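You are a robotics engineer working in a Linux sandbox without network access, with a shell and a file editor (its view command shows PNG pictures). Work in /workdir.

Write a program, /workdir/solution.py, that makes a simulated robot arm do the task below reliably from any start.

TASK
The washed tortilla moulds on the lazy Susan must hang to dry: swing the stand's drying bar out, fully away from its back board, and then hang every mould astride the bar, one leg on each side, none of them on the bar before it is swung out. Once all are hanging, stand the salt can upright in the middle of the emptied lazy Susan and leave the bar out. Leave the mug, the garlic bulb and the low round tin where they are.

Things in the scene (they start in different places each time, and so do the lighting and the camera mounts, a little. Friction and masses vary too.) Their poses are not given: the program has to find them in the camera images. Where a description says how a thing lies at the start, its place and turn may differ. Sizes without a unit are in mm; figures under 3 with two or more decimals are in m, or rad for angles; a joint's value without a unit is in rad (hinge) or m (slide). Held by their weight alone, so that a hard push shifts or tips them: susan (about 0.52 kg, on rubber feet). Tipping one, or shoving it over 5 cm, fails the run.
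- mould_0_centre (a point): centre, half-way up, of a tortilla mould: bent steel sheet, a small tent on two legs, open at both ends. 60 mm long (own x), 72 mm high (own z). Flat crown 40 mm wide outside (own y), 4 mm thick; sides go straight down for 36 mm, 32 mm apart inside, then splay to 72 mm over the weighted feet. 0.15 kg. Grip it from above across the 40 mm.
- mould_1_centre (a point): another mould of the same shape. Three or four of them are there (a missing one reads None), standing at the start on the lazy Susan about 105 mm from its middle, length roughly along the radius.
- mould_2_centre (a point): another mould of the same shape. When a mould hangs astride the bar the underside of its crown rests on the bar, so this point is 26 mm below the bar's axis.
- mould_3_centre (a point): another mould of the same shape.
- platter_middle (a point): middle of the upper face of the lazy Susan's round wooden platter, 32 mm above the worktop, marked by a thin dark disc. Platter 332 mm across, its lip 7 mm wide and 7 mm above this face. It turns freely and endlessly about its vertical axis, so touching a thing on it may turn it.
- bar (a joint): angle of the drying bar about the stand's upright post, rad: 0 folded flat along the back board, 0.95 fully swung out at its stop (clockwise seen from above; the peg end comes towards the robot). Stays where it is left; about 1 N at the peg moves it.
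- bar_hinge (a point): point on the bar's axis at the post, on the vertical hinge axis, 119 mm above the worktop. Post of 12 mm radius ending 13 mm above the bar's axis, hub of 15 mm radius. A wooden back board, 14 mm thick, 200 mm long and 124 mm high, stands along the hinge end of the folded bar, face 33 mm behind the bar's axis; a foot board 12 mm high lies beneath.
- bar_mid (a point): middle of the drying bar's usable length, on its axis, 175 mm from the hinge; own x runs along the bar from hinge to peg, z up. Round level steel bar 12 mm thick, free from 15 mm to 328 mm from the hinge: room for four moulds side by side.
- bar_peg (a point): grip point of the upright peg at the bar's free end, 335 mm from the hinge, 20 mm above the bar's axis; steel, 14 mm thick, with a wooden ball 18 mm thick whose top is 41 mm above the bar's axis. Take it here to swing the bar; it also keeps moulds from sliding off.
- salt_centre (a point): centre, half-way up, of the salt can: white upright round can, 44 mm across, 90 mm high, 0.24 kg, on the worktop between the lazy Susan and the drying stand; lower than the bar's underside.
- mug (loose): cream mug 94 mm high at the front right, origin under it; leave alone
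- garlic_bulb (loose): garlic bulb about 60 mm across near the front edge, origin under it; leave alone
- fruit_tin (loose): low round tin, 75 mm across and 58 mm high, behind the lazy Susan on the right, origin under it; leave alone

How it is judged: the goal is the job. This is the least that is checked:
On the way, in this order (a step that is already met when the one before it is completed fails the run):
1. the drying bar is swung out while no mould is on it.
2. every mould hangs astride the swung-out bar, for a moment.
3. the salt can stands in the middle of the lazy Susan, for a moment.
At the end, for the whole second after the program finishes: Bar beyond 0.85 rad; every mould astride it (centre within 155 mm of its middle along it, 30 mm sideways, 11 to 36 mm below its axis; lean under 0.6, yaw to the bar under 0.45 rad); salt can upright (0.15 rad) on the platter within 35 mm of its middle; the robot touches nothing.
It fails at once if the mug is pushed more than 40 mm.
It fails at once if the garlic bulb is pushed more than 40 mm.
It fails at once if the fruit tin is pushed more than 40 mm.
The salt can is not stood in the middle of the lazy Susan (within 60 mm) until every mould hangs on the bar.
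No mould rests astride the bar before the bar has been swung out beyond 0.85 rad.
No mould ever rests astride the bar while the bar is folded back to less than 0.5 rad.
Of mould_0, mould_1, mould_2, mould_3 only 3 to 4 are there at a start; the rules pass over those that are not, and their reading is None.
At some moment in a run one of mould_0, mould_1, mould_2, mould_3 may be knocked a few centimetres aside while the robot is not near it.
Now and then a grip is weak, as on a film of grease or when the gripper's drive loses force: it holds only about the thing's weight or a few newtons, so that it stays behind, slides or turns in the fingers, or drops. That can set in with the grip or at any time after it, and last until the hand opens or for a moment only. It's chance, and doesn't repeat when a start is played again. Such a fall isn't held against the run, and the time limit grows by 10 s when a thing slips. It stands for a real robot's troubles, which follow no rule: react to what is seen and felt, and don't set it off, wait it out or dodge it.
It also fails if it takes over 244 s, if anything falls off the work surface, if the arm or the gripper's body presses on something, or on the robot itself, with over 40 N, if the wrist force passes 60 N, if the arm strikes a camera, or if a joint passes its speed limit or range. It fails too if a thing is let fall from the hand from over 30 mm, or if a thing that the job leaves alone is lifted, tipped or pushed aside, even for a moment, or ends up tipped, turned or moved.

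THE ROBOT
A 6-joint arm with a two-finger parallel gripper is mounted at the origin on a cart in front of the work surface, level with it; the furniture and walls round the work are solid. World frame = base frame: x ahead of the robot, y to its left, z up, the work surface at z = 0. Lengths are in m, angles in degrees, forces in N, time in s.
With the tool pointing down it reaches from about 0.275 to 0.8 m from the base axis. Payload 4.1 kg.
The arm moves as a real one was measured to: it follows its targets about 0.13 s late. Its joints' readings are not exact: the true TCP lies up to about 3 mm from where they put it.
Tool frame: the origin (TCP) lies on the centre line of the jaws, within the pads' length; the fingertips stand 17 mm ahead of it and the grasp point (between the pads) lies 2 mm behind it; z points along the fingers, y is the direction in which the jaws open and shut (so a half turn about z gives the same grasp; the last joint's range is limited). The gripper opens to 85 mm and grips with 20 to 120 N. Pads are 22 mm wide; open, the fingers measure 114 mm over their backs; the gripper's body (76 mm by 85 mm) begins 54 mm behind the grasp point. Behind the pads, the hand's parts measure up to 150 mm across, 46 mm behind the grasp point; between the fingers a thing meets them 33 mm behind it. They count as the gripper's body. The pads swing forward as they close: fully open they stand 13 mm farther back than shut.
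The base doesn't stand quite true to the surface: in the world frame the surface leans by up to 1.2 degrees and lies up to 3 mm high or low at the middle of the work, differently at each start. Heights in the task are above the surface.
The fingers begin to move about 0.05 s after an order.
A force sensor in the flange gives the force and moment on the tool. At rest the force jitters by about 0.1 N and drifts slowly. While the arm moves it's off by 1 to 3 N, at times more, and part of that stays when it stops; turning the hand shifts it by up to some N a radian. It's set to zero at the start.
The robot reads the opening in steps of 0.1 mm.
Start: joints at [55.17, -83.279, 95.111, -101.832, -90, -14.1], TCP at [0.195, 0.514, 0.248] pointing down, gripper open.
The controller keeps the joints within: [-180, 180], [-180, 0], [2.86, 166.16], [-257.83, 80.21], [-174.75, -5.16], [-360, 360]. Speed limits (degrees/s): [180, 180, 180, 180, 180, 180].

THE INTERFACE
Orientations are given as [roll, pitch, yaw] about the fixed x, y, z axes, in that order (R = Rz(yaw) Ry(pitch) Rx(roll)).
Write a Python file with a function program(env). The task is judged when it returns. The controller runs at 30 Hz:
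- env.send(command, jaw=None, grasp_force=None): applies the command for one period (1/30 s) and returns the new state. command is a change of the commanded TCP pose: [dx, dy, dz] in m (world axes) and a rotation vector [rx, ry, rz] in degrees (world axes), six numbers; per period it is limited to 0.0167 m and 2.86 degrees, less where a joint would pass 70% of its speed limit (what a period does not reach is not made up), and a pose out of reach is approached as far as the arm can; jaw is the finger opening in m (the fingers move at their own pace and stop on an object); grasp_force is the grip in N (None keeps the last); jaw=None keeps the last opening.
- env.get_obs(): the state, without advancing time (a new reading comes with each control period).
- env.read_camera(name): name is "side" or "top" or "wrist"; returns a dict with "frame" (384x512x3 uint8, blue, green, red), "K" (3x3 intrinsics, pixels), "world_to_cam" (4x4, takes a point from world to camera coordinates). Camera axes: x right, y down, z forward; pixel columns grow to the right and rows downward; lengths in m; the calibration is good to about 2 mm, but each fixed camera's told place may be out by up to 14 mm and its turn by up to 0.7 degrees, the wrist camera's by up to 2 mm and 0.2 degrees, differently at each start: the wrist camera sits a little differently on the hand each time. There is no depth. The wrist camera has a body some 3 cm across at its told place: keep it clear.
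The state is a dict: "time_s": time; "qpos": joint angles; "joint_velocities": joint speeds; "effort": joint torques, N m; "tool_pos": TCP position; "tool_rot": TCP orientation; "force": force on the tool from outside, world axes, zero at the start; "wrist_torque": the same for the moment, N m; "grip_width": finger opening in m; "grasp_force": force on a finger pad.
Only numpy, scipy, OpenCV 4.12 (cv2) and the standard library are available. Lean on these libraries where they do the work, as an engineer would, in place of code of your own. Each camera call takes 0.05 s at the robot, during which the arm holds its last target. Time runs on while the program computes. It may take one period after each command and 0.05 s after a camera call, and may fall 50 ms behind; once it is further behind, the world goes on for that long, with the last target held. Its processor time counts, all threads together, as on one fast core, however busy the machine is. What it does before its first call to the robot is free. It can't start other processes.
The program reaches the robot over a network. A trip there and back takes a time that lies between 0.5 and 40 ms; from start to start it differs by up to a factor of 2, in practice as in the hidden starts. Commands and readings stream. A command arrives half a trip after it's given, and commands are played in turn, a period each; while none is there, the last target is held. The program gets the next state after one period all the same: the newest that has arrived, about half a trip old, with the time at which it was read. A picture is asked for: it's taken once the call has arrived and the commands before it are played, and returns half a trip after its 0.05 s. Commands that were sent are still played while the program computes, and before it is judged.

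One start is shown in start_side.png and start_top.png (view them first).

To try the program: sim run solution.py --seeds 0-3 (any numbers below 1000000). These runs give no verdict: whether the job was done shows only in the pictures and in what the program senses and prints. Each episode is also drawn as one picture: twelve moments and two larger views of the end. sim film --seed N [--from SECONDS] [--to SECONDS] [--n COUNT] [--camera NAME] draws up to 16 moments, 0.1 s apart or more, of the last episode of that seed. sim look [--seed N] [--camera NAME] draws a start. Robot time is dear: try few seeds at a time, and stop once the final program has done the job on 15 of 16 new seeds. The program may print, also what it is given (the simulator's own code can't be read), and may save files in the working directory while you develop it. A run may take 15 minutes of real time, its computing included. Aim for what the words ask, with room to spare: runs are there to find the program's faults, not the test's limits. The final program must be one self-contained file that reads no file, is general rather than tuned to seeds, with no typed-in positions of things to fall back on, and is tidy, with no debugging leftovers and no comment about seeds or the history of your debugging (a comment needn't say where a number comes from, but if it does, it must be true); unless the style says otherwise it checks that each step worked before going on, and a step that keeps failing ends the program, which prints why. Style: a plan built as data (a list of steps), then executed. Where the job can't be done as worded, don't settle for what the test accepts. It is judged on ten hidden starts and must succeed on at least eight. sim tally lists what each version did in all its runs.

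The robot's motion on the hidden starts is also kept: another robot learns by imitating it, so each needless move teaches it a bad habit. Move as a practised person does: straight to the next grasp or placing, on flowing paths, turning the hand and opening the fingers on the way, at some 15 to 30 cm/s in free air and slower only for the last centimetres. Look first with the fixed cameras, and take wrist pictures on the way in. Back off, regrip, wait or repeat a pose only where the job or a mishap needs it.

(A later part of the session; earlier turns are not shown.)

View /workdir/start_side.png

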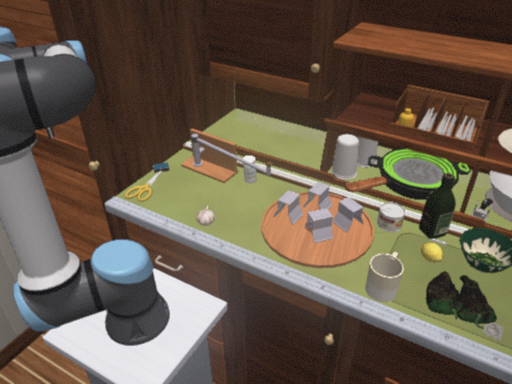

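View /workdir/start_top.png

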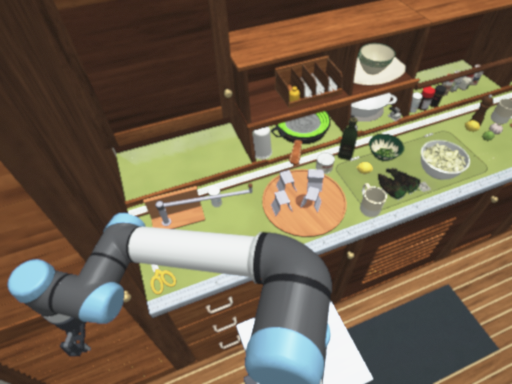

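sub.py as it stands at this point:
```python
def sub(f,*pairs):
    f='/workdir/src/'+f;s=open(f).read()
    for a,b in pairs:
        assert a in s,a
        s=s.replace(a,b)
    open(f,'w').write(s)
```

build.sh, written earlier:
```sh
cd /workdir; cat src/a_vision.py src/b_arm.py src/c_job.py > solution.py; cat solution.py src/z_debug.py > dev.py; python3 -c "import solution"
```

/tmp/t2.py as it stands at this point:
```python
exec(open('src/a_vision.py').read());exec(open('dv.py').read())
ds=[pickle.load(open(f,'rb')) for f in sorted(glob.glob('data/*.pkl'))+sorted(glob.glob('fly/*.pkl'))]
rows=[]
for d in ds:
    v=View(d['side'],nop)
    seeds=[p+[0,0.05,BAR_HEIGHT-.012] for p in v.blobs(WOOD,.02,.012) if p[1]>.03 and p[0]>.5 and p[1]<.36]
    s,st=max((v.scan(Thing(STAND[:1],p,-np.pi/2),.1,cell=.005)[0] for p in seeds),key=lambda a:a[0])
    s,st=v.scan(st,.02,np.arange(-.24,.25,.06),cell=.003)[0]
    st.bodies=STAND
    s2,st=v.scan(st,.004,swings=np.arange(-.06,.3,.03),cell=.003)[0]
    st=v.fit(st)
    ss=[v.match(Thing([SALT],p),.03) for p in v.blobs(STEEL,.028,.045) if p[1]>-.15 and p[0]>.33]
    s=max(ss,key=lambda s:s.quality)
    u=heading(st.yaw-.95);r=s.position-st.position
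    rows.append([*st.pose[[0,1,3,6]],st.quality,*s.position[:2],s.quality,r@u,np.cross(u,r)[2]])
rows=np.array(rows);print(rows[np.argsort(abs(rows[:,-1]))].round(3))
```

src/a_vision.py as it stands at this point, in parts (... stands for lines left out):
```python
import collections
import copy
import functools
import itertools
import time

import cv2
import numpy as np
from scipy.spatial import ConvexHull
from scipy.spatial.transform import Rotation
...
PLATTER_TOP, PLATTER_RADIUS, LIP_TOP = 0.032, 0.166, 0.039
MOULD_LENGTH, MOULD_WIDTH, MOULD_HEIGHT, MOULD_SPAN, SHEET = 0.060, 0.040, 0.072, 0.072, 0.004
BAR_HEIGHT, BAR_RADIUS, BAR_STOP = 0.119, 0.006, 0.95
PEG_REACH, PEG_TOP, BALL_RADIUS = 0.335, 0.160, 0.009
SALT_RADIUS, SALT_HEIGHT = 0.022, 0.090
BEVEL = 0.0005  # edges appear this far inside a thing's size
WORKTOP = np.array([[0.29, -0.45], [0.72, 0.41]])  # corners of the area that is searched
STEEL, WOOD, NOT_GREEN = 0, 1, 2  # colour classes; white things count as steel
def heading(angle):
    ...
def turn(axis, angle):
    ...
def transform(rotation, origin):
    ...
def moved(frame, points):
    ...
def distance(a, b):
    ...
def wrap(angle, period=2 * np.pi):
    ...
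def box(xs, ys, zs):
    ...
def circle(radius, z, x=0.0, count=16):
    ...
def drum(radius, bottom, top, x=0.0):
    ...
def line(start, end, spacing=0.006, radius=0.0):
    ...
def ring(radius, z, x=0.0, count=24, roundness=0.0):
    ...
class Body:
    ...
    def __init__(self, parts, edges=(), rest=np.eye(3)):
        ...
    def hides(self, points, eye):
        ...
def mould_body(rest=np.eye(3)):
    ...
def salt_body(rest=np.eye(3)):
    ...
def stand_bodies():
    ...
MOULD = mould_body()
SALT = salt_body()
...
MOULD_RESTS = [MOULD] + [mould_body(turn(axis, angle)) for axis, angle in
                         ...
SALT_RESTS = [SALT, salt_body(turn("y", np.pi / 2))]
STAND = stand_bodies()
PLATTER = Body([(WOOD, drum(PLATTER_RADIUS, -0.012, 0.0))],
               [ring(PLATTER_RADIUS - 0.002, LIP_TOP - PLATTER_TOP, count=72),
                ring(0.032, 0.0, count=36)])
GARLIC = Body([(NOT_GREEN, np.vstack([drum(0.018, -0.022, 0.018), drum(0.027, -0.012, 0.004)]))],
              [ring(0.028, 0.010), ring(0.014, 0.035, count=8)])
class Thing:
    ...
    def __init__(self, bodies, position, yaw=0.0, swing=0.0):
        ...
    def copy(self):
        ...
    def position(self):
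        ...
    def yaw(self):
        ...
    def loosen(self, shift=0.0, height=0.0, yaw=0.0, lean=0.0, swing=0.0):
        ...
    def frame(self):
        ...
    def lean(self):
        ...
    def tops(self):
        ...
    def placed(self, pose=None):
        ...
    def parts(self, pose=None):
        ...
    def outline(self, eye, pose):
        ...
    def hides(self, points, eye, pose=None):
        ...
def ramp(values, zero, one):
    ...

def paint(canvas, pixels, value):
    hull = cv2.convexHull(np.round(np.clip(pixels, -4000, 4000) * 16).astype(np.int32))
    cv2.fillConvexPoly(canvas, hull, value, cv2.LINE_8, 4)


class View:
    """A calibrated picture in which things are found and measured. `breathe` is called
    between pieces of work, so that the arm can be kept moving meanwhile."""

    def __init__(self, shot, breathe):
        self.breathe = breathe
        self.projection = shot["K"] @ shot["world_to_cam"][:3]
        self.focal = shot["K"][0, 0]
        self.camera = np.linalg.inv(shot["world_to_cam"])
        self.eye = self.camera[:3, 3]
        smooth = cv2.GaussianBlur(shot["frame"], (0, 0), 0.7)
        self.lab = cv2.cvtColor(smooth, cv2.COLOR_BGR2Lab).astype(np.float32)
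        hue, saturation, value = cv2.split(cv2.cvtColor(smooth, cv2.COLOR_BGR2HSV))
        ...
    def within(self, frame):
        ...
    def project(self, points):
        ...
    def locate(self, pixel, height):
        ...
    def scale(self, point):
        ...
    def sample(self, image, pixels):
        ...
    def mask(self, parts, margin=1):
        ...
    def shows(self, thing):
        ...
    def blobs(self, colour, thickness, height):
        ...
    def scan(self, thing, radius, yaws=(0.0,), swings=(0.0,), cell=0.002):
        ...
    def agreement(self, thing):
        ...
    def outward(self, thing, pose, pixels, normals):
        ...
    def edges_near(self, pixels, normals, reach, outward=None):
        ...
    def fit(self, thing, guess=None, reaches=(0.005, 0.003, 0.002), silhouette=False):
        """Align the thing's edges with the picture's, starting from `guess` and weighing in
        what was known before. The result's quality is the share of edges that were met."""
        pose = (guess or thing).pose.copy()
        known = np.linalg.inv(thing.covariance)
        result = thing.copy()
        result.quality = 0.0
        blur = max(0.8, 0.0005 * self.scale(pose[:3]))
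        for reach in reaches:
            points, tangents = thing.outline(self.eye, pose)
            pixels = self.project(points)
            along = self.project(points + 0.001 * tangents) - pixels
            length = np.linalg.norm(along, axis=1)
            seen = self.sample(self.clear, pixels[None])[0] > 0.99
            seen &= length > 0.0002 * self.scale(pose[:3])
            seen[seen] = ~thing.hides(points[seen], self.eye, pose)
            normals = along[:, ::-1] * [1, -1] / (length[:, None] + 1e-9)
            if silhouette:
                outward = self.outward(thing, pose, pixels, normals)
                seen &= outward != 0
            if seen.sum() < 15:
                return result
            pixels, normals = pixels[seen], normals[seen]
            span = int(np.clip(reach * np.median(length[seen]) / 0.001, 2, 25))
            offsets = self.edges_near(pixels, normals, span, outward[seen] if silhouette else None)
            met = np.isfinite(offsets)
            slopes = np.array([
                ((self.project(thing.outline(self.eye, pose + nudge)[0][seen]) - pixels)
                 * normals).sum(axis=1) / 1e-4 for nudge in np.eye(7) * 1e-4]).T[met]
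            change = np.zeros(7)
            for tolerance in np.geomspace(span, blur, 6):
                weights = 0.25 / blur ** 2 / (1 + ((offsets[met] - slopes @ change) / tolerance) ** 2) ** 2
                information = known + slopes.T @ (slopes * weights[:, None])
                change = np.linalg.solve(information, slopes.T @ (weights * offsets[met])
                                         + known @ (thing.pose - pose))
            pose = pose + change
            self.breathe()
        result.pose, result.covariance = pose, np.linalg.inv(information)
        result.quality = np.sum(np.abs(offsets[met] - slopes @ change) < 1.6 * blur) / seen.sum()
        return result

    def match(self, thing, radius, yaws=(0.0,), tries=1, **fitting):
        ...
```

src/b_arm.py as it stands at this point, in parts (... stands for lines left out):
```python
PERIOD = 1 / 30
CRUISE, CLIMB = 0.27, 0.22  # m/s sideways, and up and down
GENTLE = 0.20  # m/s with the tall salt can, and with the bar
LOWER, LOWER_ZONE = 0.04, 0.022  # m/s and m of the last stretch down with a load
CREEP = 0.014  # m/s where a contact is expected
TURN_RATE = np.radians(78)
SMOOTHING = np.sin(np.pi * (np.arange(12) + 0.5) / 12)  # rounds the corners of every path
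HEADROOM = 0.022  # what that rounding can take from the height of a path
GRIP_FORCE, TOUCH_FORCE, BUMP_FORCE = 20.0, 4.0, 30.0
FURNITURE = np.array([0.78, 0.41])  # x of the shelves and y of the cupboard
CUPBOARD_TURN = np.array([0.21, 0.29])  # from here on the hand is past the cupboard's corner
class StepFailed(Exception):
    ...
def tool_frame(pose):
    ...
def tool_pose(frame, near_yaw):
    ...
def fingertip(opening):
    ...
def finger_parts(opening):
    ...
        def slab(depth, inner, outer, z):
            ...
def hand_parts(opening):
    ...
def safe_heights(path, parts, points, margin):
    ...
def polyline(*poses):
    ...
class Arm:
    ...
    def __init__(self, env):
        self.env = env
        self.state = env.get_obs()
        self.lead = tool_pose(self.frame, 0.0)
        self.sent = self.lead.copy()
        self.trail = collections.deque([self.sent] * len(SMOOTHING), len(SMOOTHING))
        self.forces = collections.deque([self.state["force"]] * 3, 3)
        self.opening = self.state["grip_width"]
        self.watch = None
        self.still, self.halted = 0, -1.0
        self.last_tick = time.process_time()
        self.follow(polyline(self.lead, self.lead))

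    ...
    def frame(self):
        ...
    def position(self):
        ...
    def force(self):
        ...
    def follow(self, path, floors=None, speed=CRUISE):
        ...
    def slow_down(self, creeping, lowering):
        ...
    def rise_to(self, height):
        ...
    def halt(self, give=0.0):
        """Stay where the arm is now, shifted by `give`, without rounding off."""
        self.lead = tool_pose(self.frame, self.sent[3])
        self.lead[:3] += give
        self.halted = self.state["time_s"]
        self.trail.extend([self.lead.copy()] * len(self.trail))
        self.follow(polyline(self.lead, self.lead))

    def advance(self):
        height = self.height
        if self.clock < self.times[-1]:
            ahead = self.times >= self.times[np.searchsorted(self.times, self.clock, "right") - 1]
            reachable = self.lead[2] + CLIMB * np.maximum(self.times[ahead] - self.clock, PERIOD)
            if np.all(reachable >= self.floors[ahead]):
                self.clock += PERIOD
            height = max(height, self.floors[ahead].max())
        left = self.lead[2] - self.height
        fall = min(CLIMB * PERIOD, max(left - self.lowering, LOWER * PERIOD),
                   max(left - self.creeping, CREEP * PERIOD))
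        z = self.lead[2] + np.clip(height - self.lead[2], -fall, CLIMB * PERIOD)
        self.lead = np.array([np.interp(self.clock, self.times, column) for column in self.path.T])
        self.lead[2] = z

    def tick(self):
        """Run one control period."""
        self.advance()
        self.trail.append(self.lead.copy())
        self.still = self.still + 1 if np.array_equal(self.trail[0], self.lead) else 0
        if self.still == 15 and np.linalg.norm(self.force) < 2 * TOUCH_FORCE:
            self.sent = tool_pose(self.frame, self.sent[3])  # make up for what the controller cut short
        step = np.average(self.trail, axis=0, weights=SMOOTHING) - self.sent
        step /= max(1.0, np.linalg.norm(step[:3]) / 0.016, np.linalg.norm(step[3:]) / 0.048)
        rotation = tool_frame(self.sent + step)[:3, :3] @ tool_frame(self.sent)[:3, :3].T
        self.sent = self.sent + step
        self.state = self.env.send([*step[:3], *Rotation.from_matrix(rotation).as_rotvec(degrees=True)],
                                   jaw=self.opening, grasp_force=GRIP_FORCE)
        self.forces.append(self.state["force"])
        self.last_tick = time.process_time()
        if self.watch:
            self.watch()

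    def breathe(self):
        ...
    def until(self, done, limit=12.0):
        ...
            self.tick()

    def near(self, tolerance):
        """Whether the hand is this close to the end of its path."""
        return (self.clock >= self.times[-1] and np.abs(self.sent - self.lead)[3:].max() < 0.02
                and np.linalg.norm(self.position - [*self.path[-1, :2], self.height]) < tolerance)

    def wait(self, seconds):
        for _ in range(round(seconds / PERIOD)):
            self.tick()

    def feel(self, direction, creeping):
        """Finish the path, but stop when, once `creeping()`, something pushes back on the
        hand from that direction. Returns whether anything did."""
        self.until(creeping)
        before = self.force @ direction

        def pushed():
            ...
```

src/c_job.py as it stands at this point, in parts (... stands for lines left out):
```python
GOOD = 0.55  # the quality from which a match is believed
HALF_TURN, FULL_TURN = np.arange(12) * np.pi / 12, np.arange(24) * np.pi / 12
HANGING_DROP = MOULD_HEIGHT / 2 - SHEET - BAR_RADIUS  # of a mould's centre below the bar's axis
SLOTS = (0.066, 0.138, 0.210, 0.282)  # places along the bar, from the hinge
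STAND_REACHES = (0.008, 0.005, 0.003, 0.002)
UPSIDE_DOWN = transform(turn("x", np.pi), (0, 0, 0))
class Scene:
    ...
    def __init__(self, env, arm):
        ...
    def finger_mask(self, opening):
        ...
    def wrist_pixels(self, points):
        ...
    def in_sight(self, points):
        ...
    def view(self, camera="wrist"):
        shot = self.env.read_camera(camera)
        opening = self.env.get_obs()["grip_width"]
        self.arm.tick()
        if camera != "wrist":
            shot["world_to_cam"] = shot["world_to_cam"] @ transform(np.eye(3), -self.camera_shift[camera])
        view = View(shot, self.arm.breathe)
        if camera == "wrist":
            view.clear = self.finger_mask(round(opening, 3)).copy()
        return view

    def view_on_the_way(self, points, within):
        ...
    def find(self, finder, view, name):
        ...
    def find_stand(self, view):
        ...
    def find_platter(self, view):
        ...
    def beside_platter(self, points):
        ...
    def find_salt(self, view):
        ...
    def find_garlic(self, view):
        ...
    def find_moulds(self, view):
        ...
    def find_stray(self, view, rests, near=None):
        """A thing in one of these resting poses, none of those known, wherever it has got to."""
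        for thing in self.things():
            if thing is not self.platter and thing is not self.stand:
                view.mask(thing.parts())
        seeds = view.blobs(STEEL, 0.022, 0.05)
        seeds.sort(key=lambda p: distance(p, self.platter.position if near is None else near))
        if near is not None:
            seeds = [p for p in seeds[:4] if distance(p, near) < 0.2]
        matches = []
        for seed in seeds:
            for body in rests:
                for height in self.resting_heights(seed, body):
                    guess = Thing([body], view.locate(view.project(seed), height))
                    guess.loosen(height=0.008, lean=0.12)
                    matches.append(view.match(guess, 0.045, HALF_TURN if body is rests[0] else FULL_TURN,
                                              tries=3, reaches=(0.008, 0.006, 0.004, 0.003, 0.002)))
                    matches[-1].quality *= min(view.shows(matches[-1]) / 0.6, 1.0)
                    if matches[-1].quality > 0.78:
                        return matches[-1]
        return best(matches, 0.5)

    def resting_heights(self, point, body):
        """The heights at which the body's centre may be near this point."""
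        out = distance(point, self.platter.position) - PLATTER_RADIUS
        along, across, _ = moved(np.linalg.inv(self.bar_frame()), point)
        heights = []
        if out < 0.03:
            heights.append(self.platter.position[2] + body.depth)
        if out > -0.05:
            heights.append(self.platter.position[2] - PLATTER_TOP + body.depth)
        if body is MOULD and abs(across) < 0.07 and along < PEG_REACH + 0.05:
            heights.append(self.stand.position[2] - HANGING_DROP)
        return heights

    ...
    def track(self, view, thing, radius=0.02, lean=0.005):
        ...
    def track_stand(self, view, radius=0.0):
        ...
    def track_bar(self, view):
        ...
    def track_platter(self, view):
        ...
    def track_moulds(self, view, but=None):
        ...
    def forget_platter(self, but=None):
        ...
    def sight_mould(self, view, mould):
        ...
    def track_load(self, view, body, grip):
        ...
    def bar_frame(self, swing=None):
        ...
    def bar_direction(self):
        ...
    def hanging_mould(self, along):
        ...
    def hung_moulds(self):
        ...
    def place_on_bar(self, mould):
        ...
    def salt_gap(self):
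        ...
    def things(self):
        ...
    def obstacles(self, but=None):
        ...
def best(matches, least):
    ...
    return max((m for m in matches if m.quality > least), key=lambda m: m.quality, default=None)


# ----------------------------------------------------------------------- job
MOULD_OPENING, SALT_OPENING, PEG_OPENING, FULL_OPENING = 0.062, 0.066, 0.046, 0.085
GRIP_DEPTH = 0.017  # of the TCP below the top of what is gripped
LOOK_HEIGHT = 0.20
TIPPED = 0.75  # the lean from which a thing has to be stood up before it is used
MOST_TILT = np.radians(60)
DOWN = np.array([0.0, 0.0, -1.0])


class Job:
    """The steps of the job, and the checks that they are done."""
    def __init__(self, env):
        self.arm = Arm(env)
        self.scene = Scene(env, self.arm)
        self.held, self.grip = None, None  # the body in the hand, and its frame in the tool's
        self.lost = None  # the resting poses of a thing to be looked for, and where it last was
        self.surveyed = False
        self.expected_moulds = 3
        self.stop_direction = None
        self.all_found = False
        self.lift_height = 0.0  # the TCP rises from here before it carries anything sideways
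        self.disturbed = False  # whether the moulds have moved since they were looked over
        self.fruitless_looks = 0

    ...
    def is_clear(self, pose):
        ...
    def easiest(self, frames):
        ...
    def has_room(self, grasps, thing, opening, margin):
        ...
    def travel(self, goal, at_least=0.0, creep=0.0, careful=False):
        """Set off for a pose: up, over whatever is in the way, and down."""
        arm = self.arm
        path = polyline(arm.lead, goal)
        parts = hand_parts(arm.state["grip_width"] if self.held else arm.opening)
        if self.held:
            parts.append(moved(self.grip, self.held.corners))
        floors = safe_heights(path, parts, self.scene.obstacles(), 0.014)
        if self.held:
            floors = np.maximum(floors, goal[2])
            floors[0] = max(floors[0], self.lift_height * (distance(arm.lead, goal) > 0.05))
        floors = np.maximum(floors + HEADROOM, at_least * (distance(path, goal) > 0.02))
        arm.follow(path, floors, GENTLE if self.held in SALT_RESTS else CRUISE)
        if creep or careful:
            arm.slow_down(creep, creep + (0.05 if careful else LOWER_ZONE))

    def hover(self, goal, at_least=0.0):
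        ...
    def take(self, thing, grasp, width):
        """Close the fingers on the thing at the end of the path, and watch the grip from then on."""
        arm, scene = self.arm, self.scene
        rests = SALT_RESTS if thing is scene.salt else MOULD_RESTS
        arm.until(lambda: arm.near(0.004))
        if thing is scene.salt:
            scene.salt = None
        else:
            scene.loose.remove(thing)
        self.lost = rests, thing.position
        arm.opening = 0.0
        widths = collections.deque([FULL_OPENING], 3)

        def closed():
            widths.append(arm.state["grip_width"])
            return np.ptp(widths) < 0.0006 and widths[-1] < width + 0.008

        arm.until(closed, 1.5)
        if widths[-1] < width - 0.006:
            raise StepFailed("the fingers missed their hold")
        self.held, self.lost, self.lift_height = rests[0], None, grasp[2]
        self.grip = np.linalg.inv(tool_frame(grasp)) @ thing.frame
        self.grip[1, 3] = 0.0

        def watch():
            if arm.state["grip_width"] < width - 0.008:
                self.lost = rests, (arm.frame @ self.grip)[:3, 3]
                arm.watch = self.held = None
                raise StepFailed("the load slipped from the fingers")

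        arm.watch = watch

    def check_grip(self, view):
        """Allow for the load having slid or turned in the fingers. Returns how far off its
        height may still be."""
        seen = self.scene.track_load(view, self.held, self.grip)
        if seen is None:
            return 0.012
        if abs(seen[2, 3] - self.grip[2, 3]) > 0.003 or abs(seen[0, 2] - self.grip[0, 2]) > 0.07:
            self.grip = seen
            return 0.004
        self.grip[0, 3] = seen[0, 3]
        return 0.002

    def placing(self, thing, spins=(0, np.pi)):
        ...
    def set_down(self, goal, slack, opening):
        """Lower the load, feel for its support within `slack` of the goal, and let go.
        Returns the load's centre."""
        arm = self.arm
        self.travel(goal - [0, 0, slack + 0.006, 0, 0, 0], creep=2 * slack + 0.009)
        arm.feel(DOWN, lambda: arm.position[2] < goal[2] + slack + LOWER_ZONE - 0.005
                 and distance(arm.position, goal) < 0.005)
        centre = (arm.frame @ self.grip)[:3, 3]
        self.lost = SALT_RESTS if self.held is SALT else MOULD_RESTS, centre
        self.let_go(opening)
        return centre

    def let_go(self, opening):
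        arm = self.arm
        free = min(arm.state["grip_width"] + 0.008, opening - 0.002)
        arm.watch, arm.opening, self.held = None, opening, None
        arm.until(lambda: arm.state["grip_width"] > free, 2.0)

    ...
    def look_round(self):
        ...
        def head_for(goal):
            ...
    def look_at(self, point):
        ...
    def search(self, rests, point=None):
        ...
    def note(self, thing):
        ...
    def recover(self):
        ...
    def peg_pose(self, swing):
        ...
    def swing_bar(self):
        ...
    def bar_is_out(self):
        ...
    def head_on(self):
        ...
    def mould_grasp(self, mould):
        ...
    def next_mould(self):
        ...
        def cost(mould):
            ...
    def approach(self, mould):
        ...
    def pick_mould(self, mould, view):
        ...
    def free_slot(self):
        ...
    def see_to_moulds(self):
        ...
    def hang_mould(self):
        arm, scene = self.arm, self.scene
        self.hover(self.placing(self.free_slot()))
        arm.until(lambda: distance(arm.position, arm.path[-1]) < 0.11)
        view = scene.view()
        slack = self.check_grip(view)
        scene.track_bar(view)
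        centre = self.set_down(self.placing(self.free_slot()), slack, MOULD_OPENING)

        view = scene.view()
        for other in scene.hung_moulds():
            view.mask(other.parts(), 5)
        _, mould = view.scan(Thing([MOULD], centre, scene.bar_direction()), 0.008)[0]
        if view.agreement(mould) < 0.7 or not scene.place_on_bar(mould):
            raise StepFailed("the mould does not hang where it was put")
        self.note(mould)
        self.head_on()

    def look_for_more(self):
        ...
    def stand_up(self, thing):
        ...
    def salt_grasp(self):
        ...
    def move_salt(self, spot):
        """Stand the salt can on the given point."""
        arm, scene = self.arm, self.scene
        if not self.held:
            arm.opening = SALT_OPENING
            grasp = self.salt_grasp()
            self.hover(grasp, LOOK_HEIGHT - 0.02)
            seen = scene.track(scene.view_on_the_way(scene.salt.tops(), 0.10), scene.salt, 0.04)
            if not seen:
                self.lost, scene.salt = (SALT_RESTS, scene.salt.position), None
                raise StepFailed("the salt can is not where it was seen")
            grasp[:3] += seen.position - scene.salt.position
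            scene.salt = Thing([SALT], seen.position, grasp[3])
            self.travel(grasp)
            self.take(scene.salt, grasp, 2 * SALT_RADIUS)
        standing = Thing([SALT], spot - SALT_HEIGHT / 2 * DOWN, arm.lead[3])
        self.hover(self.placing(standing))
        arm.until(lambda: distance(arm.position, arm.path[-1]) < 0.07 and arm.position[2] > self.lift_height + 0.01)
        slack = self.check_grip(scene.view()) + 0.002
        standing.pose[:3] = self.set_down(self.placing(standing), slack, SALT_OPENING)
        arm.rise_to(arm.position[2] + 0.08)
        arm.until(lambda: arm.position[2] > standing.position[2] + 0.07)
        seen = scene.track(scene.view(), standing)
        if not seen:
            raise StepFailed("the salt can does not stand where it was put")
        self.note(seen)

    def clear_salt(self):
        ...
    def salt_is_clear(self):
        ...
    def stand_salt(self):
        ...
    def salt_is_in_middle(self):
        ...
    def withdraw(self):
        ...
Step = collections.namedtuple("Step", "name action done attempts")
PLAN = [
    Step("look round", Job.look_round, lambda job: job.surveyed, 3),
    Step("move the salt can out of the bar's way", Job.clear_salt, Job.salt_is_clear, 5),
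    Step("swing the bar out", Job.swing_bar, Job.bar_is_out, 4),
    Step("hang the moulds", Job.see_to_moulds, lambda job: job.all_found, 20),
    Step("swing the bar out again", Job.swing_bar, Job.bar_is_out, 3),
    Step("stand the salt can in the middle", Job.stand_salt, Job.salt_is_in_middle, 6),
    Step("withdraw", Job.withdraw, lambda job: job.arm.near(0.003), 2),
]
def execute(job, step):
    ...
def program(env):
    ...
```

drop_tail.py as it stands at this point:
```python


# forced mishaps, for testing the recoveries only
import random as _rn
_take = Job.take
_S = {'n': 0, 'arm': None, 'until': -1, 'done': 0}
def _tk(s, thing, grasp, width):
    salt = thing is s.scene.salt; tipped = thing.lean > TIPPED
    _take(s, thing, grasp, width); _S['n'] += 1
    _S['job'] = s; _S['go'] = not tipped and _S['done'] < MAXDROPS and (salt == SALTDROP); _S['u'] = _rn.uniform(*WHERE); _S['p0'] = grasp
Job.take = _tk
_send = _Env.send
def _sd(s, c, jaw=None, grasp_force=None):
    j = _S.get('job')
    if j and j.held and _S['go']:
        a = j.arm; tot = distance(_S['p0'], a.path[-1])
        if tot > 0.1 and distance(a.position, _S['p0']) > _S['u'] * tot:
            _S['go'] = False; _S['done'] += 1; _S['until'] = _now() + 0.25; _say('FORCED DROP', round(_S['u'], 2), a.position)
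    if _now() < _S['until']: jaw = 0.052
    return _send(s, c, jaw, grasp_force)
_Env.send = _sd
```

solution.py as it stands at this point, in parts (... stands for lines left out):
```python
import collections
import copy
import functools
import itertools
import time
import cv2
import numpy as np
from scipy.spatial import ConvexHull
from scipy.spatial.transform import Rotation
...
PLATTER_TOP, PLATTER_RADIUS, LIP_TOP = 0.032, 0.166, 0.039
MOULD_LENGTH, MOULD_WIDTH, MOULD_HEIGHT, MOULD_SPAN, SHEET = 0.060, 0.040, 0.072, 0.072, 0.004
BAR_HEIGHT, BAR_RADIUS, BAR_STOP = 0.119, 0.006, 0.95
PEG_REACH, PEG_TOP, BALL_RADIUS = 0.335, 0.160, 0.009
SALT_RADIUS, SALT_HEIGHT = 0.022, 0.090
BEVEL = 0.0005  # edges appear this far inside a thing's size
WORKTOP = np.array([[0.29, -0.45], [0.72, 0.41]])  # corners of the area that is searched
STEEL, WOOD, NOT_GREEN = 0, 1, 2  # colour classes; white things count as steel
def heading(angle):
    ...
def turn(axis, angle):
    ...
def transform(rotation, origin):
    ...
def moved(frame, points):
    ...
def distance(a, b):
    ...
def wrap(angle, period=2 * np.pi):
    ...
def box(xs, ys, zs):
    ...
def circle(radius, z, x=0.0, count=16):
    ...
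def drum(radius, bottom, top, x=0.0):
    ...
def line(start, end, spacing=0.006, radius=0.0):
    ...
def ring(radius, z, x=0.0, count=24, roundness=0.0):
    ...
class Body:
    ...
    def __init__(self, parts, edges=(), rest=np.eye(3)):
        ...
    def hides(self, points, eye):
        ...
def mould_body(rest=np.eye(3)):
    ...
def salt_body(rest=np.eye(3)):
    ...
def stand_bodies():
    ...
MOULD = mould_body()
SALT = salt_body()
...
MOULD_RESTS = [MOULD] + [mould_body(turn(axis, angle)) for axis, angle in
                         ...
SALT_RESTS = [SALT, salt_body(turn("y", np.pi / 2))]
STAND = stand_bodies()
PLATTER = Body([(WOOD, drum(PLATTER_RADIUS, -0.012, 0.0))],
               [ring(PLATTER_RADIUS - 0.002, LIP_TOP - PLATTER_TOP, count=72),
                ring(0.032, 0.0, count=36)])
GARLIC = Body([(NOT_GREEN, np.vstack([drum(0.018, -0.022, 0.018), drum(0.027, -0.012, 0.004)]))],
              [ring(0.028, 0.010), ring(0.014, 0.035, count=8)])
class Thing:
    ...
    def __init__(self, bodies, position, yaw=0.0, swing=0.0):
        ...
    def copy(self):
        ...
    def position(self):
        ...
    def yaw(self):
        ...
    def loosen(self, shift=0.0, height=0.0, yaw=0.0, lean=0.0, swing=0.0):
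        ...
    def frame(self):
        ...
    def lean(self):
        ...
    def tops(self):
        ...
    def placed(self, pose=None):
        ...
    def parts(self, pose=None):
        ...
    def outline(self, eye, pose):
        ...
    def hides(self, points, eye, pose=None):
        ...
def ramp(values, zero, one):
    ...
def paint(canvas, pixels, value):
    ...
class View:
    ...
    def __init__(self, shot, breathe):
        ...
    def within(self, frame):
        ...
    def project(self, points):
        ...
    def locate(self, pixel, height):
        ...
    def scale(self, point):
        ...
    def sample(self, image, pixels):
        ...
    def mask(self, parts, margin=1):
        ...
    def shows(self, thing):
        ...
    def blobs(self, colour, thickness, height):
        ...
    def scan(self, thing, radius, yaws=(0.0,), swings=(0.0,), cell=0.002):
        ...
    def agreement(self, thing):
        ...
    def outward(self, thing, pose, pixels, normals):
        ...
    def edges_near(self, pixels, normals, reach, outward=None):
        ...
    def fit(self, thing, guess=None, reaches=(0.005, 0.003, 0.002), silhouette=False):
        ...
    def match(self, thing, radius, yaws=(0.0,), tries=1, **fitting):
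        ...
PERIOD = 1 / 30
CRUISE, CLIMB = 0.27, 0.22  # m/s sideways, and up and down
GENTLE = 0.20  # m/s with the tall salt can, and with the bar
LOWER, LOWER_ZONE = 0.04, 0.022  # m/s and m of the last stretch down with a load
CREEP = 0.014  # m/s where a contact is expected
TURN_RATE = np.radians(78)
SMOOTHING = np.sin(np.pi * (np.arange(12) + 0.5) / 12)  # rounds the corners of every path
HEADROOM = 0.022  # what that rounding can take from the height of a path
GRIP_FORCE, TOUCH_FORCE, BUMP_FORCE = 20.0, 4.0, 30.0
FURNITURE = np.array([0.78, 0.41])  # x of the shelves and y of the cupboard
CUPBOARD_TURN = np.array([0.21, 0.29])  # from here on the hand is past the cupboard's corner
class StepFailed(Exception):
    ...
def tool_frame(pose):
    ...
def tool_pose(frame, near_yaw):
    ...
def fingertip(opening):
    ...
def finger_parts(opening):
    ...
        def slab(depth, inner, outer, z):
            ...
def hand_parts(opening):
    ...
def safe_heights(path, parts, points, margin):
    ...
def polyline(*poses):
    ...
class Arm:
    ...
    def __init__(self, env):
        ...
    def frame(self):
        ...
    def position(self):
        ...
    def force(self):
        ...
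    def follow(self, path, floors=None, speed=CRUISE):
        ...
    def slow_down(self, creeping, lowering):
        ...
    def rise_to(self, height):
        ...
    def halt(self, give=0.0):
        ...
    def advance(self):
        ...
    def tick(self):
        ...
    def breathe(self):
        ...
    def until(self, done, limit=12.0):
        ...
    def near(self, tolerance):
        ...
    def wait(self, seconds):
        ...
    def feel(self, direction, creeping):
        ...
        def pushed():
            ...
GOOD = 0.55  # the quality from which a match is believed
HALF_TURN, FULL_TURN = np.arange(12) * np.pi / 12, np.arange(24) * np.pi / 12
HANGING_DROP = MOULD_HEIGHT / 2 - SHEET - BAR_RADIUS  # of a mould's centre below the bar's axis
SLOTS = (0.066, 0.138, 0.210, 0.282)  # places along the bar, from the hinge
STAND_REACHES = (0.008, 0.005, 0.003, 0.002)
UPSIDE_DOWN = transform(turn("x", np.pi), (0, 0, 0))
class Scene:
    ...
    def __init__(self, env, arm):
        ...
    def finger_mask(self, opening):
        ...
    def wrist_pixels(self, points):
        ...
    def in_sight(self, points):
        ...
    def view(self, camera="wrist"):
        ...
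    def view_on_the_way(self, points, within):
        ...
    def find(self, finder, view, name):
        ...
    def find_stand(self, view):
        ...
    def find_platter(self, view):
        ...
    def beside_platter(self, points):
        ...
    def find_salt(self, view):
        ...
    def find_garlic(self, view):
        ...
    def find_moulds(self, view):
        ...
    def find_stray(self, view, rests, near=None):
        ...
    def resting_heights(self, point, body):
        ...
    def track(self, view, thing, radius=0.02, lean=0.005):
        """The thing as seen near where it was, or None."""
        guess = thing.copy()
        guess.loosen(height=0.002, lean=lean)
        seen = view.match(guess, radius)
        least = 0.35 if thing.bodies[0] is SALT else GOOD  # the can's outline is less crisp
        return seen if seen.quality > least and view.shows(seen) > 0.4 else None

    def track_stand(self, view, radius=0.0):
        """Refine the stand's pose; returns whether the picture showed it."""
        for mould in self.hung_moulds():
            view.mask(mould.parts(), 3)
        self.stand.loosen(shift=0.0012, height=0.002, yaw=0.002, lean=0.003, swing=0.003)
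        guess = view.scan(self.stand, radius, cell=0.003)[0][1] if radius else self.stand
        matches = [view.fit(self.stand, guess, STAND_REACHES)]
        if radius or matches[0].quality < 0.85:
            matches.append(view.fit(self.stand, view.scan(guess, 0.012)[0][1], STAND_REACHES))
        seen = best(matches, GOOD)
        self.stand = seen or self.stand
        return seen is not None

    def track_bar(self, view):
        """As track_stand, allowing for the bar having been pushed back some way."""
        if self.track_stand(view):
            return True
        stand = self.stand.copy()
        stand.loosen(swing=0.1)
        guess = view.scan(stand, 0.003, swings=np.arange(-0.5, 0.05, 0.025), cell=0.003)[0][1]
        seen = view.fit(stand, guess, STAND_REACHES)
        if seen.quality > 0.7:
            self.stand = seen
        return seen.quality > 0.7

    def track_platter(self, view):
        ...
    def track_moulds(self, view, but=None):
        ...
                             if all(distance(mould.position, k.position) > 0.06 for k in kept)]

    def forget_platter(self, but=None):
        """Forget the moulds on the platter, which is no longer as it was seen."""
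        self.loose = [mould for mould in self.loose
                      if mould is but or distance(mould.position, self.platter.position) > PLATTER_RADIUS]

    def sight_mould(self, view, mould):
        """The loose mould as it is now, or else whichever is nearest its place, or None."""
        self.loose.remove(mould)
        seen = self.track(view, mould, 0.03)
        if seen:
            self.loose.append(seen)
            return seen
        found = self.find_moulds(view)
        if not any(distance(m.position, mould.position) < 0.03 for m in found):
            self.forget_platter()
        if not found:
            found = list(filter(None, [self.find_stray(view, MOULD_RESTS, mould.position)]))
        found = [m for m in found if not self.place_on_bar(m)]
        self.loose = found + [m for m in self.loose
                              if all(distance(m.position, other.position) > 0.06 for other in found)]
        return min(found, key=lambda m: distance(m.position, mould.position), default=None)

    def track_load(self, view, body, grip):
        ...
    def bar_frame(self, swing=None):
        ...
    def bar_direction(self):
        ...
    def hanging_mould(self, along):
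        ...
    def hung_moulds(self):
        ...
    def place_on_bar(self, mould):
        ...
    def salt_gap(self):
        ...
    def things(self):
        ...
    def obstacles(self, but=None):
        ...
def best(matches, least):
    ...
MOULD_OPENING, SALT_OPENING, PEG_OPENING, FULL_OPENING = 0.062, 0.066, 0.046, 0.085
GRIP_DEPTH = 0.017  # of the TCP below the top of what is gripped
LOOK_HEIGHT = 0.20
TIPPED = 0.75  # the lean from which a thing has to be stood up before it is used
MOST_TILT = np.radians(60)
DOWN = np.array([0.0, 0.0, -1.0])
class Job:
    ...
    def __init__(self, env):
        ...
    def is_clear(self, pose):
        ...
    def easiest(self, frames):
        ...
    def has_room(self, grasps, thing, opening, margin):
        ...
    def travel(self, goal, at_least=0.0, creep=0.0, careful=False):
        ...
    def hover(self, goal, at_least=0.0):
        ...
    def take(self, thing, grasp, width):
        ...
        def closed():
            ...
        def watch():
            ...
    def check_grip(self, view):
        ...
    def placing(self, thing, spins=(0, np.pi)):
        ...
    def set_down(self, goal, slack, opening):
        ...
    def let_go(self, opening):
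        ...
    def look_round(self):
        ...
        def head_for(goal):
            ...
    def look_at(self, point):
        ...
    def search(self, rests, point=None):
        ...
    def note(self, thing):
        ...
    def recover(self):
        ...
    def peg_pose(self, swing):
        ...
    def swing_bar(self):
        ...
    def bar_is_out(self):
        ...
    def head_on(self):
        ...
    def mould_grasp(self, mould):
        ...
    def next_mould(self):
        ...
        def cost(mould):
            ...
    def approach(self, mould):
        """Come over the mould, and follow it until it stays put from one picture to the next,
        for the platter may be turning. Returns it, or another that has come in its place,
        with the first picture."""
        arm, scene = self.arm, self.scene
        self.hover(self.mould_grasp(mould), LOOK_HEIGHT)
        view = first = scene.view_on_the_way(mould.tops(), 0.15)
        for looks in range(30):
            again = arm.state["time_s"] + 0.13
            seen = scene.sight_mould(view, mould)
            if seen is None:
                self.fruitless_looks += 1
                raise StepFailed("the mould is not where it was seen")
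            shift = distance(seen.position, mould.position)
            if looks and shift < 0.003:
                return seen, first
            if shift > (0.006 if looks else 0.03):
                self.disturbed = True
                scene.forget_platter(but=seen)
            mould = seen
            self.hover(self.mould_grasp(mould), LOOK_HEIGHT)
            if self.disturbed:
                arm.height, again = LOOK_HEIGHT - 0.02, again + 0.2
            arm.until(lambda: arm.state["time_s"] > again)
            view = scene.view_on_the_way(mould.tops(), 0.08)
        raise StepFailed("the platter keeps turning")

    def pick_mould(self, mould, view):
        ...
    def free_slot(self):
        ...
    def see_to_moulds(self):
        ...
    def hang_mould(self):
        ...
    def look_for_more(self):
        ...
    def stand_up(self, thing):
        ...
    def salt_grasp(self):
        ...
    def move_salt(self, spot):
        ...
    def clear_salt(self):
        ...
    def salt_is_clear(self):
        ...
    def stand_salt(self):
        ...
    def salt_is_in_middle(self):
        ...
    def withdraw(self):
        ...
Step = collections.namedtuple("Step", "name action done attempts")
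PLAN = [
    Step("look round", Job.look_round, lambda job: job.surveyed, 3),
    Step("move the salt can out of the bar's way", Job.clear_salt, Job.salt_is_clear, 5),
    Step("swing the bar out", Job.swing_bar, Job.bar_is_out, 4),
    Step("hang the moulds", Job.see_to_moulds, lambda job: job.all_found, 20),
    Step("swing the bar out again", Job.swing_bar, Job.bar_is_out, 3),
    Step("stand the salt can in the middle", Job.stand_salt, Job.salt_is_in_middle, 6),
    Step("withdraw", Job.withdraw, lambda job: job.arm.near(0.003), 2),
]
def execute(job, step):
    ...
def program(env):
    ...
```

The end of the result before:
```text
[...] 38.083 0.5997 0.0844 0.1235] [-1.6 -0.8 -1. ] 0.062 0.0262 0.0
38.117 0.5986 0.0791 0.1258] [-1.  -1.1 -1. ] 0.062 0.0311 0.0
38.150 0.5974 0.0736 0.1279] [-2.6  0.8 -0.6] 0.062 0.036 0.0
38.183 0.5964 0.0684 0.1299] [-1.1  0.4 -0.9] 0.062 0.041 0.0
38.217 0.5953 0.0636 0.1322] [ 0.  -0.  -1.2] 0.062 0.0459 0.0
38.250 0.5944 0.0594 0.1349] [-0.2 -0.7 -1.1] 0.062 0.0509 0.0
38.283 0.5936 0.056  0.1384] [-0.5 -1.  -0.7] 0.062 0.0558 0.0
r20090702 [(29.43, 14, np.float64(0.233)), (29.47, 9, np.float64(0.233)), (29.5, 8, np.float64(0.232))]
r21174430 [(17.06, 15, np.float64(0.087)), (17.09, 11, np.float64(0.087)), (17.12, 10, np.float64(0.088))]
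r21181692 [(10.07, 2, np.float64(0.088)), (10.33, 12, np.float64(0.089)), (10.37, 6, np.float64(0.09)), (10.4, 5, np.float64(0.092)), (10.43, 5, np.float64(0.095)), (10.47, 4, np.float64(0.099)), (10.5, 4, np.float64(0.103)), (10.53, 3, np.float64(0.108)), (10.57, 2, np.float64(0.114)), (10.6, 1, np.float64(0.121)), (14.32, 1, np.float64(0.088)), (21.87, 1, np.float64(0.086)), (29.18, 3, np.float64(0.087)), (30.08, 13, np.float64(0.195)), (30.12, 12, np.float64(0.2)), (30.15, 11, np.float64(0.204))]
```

```bash
cd /workdir; for f in $(ls -tr logs | tail -20); do echo -n "$f M: "; python3 show.py logs/$f | grep "sight_mould" | sed 's/.* q//; s/.*None.*/None/' | tr '\n' ' '; echo -n " S: ";  python3 show.py logs/$f | grep "track_stand" | sed 's/.*False.*/F/; s/.* q//' | tr '\n' ' '; echo -n " salt: "; python3 show.py logs/$f | grep " track #.*salt" | sed 's/.* q//' | tr '\n' ' '; echo; done | sed 's/  */ /g'; python3 show.py logs/r21337933.pkl 'range(2,10)'
```

View /tmp/a.png

```text
r20090702.pkl M: S: 0.97 0.69 0.96 0.94 0.85 0.97 1.00 0.97 F 0.98 F salt: 0.78 0.76 0.79 
r20101883.pkl M: S: 0.90 0.69 F F 0.78 0.90 0.75 0.98 0.97 0.94 F 0.84 F salt: 0.80 0.79 0.80 0.77 
r20366274.pkl M: S: 0.96 0.74 0.78 0.92 0.96 0.93 salt: 0.78 0.80 0.79 
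r20370561.pkl M: S: 0.89 0.80 0.89 0.92 1.00 0.96 salt: 0.62 0.97 0.64 
r20383950.pkl M: S: 0.76 0.77 1.00 0.88 0.99 0.93 salt: 0.59 0.70 
r20385546.pkl M: S: 0.76 1.00 1.00 0.90 0.97 0.94 0.98 1.00 salt: 0.83 0.71 
r20471440.pkl M: S: 0.95 0.79 0.98 0.82 0.62 F F salt: 0.76 0.70 
r20489846.pkl M: S: 0.89 0.74 0.83 0.89 0.73 0.95 0.86 F salt: 0.94 0.77 0.94 0.95 
r20523905.pkl M: S: 0.82 0.89 0.96 0.86 F 1.00 0.94 1.00 salt: 0.58 0.75 0.72 
r21058505.pkl M: 0.70 0.72 0.77 0.63 0.73 0.74 S: 0.96 0.66 1.00 0.85 0.74 0.57 salt: 0.46 0.47 0.76 
r21063750.pkl M: 0.88 0.78 0.84 0.88 0.81 0.82 0.84 0.83 S: 0.93 0.67 1.00 0.92 0.96 0.92 salt: 0.77 0.93 0.76 
r21070255.pkl M: 0.88 0.83 0.86 0.85 0.86 0.92 0.82 0.80 S: 0.88 0.92 0.77 0.80 0.93 1.00 0.94 1.00 salt: 0.75 0.81 0.79 0.71 
r21074053.pkl M: 0.95 0.89 0.74 0.91 0.78 0.77 0.89 0.91 S: 0.88 0.82 0.66 0.93 0.89 0.96 0.97 0.95 salt: 0.81 0.82 0.79 
r21148498.pkl M: 0.87 0.78 0.83 0.86 0.90 0.89 0.80 0.77 S: 1.00 0.97 1.00 0.97 0.96 0.96 0.95 salt: 0.74 0.76 0.79 
r21174430.pkl M: 0.76 0.58 0.71 0.74 0.82 0.59 0.76 S: 0.78 0.82 0.74 0.68 0.82 F salt: 0.58 0.59 0.79 
r21177735.pkl M: 0.77 0.89 0.96 0.90 0.86 0.91 0.83 0.89 S: 0.74 0.84 0.89 0.88 0.97 0.89 0.98 0.64 salt: 0.71 0.73 0.76 
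r21181692.pkl M: 0.81 0.86 0.89 0.84 0.79 0.86 0.97 0.88 S: 0.96 0.69 0.96 F 0.93 1.00 1.00 salt: 0.79 0.96 0.76 
r21303196.pkl M: 0.77 0.95 0.97 0.86 0.86 S: 0.89 0.82 0.85 0.90 salt: 0.62 
r21305410.pkl M: 0.78 0.79 S: 0.96 0.96 1.00 1.00 0.89 salt: 0.58 0.54 0.76 0.56 
r21337933.pkl M: 0.69 0.69 0.83 0.64 0.61 0.78 S: 0.79 F F 1.00 1.00 0.96 0.70 0.68 0.78 salt: 0.64
```

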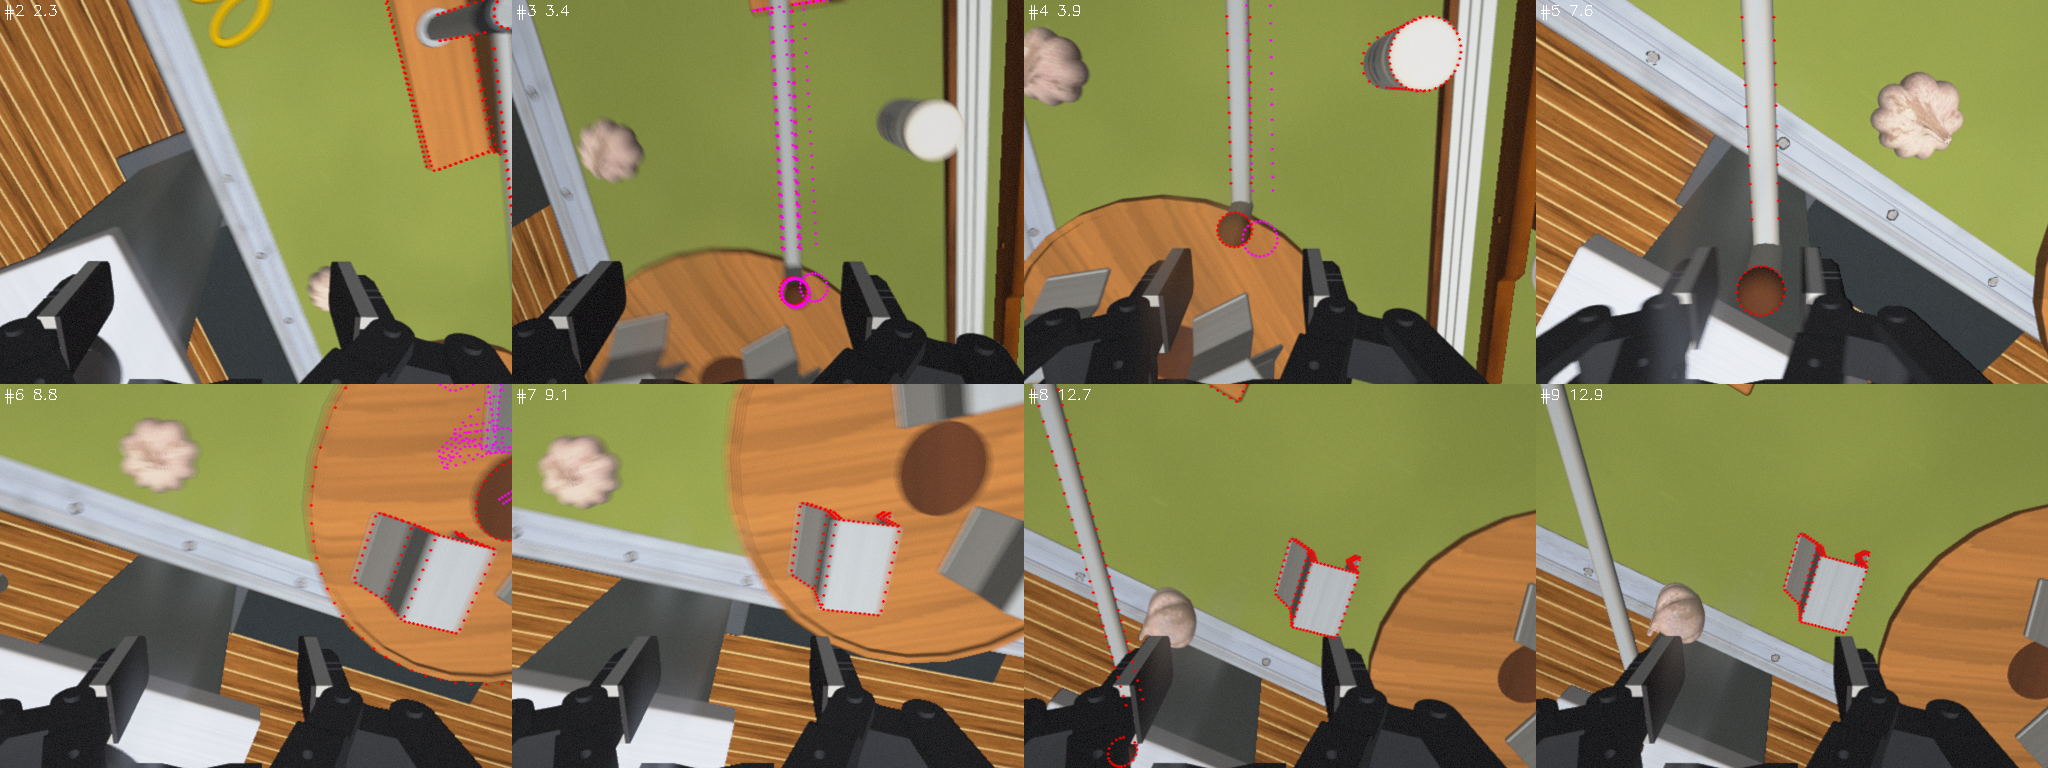

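```bash
cd /workdir; python3 - <<'E'
from sub import sub
sub('a_vision.py',
('''import collections
import copy''','''"""Swing the drying bar out, hang the tortilla moulds on it, and stand the salt can on the
lazy Susan. The steps are listed in PLAN at the end. Lengths are in m and angles in rad."""
import collections
import copy'''),
('''    """A calibrated picture in which things are found and measured. `breathe` is called
    between pieces of work, so that the arm can be kept moving meanwhile."""

    def __init__(self, shot, breathe):
        self.breathe = breathe
''','''    """A calibrated picture in which things are found and measured. `breathe` is called
    between pieces of work, so that the arm can be kept moving meanwhile. `smear` is how far
    the camera's motion may have displaced an edge."""

    def __init__(self, shot, breathe, smear=0.0):
        self.breathe, self.smear = breathe, smear
'''),
('''        result.quality = np.sum(np.abs(offsets[met] - slopes @ change) < 1.6 * blur) / seen.sum()
''','''        allowance = 1.6 * blur + self.smear * self.scale(pose[:3])
        result.quality = np.sum(np.abs(offsets[met] - slopes @ change) < allowance) / seen.sum()
'''))
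sub('b_arm.py',
('''    def wait(self, seconds):
        for _ in range(round(seconds / PERIOD)):
            self.tick()

''',''),
('''    def advance(self):''','''    def pull_up(self, lift=0.0):
        """Break off a descent at once, and come back up by `lift`."""
        for pose in (*self.trail, self.lead):
            if pose[2] < self.position[2] - 0.003:
                pose[2] = self.position[2] + lift

    def advance(self):'''),
('''        self.trail = collections.deque([self.sent] * len(SMOOTHING), len(SMOOTHING))
''','''        self.trail = collections.deque([self.lead.copy()] * len(SMOOTHING), len(SMOOTHING))
'''),
('''        self.still, self.halted = 0, -1.0
''','''        self.still, self.halted, self.speed = 0, -1.0, 0.0
'''),
('''        self.sent = self.sent + step
''','''        self.sent = self.sent + step
        self.speed += 0.25 * (np.linalg.norm(step[:2]) / PERIOD - self.speed)
'''))
sub('c_job.py',
('''        if camera != "wrist":
            shot["world_to_cam"] = shot["world_to_cam"] @ transform(np.eye(3), -self.camera_shift[camera])
        view = View(shot, self.arm.breathe)
        if camera == "wrist":
            view.clear = self.finger_mask(round(opening, 3)).copy()
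        return view
''','''        if camera != "wrist":
            correction = transform(np.eye(3), -self.camera_shift[camera])
            return View(dict(shot, world_to_cam=shot["world_to_cam"] @ correction), self.arm.breathe)
        view = View(shot, self.arm.breathe, smear=0.002 * self.arm.speed)
        view.clear = self.finger_mask(round(opening, 3)).copy()
        return view
'''),
# find_stray
('''        for thing in self.things():
            if thing is not self.platter and thing is not self.stand:
                view.mask(thing.parts())
        seeds = view.blobs(STEEL, 0.022, 0.05)
''','''        for thing in self.things():
            if thing is not self.platter and thing is not self.stand:
                view.mask(thing.parts())
        view.mask([part for part in self.stand.parts() if part[0] == STEEL][:1], 3)  # the post
        seeds = view.blobs(STEEL, 0.022, 0.05)
'''),
('''                    if matches[-1].quality > 0.78:
                        return matches[-1]
        return best(matches, 0.5)
''','''                    if matches[-1].quality > 0.78:
                        return matches[-1]
            if best(matches, 0.62):
                break
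        return best(matches, 0.5)
'''),
('''        heights = []
        if out < 0.03:
            heights.append(self.platter.position[2] + body.depth)
        if out > -0.05:
            heights.append(self.platter.position[2] - PLATTER_TOP + body.depth)
        if body is MOULD and abs(across) < 0.07 and along < PEG_REACH + 0.05:
            heights.append(self.stand.position[2] - HANGING_DROP)
        return heights
''','''        heights = []
        if body in MOULD_RESTS[:2] and abs(across) < 0.07 and along < PEG_REACH + 0.05:
            heights.append(self.stand.position[2] - HANGING_DROP)
        if out < 0.03:
            heights.append(self.platter.position[2] + body.depth)
        if out > -0.05:
            heights.append(self.platter.position[2] - PLATTER_TOP + body.depth)
        return heights
'''),
# slips
('''TIPPED = 0.75''','''SLIDE = 0.018  # how far a load may have slid down when the grip has been felt to weaken
TIPPED = 0.75'''),
('''        self.lost = None  # the resting''','''        self.sag = 0.0  # how much lower the load may hang than it was last seen to
        self.lost = None  # the resting'''),
('''            floors = np.maximum(floors, goal[2])
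''','''            floors = np.maximum(floors + self.sag, goal[2])
'''),
('''            arm.slow_down(creep, creep + (0.05 if careful else LOWER_ZONE))
''','''            arm.slow_down(creep, creep + (0.05 if careful else LOWER_ZONE + self.sag))
'''),
('''        self.grip[1, 3] = 0.0

        def watch():
            if arm.state["grip_width"] < width - 0.008:
                self.lost = rests, (arm.frame @ self.grip)[:3, 3]
                arm.watch = self.held = None
                raise StepFailed("the load slipped from the fingers")

        arm.watch = watch
''','''        self.grip[1, 3] = 0.0
        arm.watch = functools.partial(self.watch_grip, rests, min(widths[-1], width))

    def watch_grip(self, rests, width):
        """React to the load sliding in the fingers, or leaving them."""
        arm = self.arm
        if arm.state["grip_width"] < width - 0.003:
            self.lost = rests, (arm.frame @ self.grip)[:3, 3]
            arm.watch, arm.opening, self.held, self.sag = None, SALT_OPENING, None, 0.0
            arm.pull_up(0.015)
            raise StepFailed("the load slipped from the fingers")
        if arm.state["grasp_force"] < 0.6 * GRIP_FORCE and not self.sag:
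            self.sag = SLIDE
            arm.pull_up()
            arm.floors = arm.floors + SLIDE
            if arm.lowering:
                arm.slow_down(arm.creeping, arm.lowering + SLIDE)
'''),
('''        seen = self.scene.track_load(view, self.held, self.grip)
        if seen is None:
            return 0.012
''','''        sag, self.sag = self.sag, 0.0
        seen = self.scene.track_load(view, self.held, self.grip)
        if seen is None:
            self.sag = max(sag, self.sag)
            return 0.012
'''),
('''        arm.feel(DOWN, lambda: arm.position[2] < goal[2] + slack + LOWER_ZONE - 0.005
''','''        arm.feel(DOWN, lambda: arm.position[2] < goal[2] + slack + self.sag + LOWER_ZONE - 0.005
'''),
('''        arm.watch, arm.opening, self.held = None, opening, None
''','''        arm.watch, arm.opening, self.held, self.sag = None, opening, None, 0.0
'''),
('''        _, mould = view.scan(Thing([MOULD], centre, scene.bar_direction()), 0.008)[0]
''','''        centre[2] = scene.stand.position[2] - HANGING_DROP
        _, mould = view.scan(Thing([MOULD], centre, scene.bar_direction()), 0.008)[0]
'''),
('''        standing.pose[:3] = self.set_down(self.placing(standing), slack, SALT_OPENING)
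''','''        standing.pose[:2] = self.set_down(self.placing(standing), slack, SALT_OPENING)[:2]
'''),
)
E
sed -i 's/jaw = 0.052/jaw = _S["w"]/; s/_now() + 0.25;/_now() + 0.14; _S["w"] = a.state["grip_width"] + 0.0015;/' drop_tail.py; grep -n "def _v" src/z_debug.py; sed -i 's/def _v(s, \*a): s._i = len(_LOG\[.shots.\]) - 1; _vi(s, \*a)/def _v(s, *a, **k): s._i = len(_LOG["shots"]) - 1; _vi(s, *a, **k)/' src/z_debug.py; sh build.sh
```

```text
25:def _v(s, *a): s._i = len(_LOG['shots']) - 1; _vi(s, *a)
```

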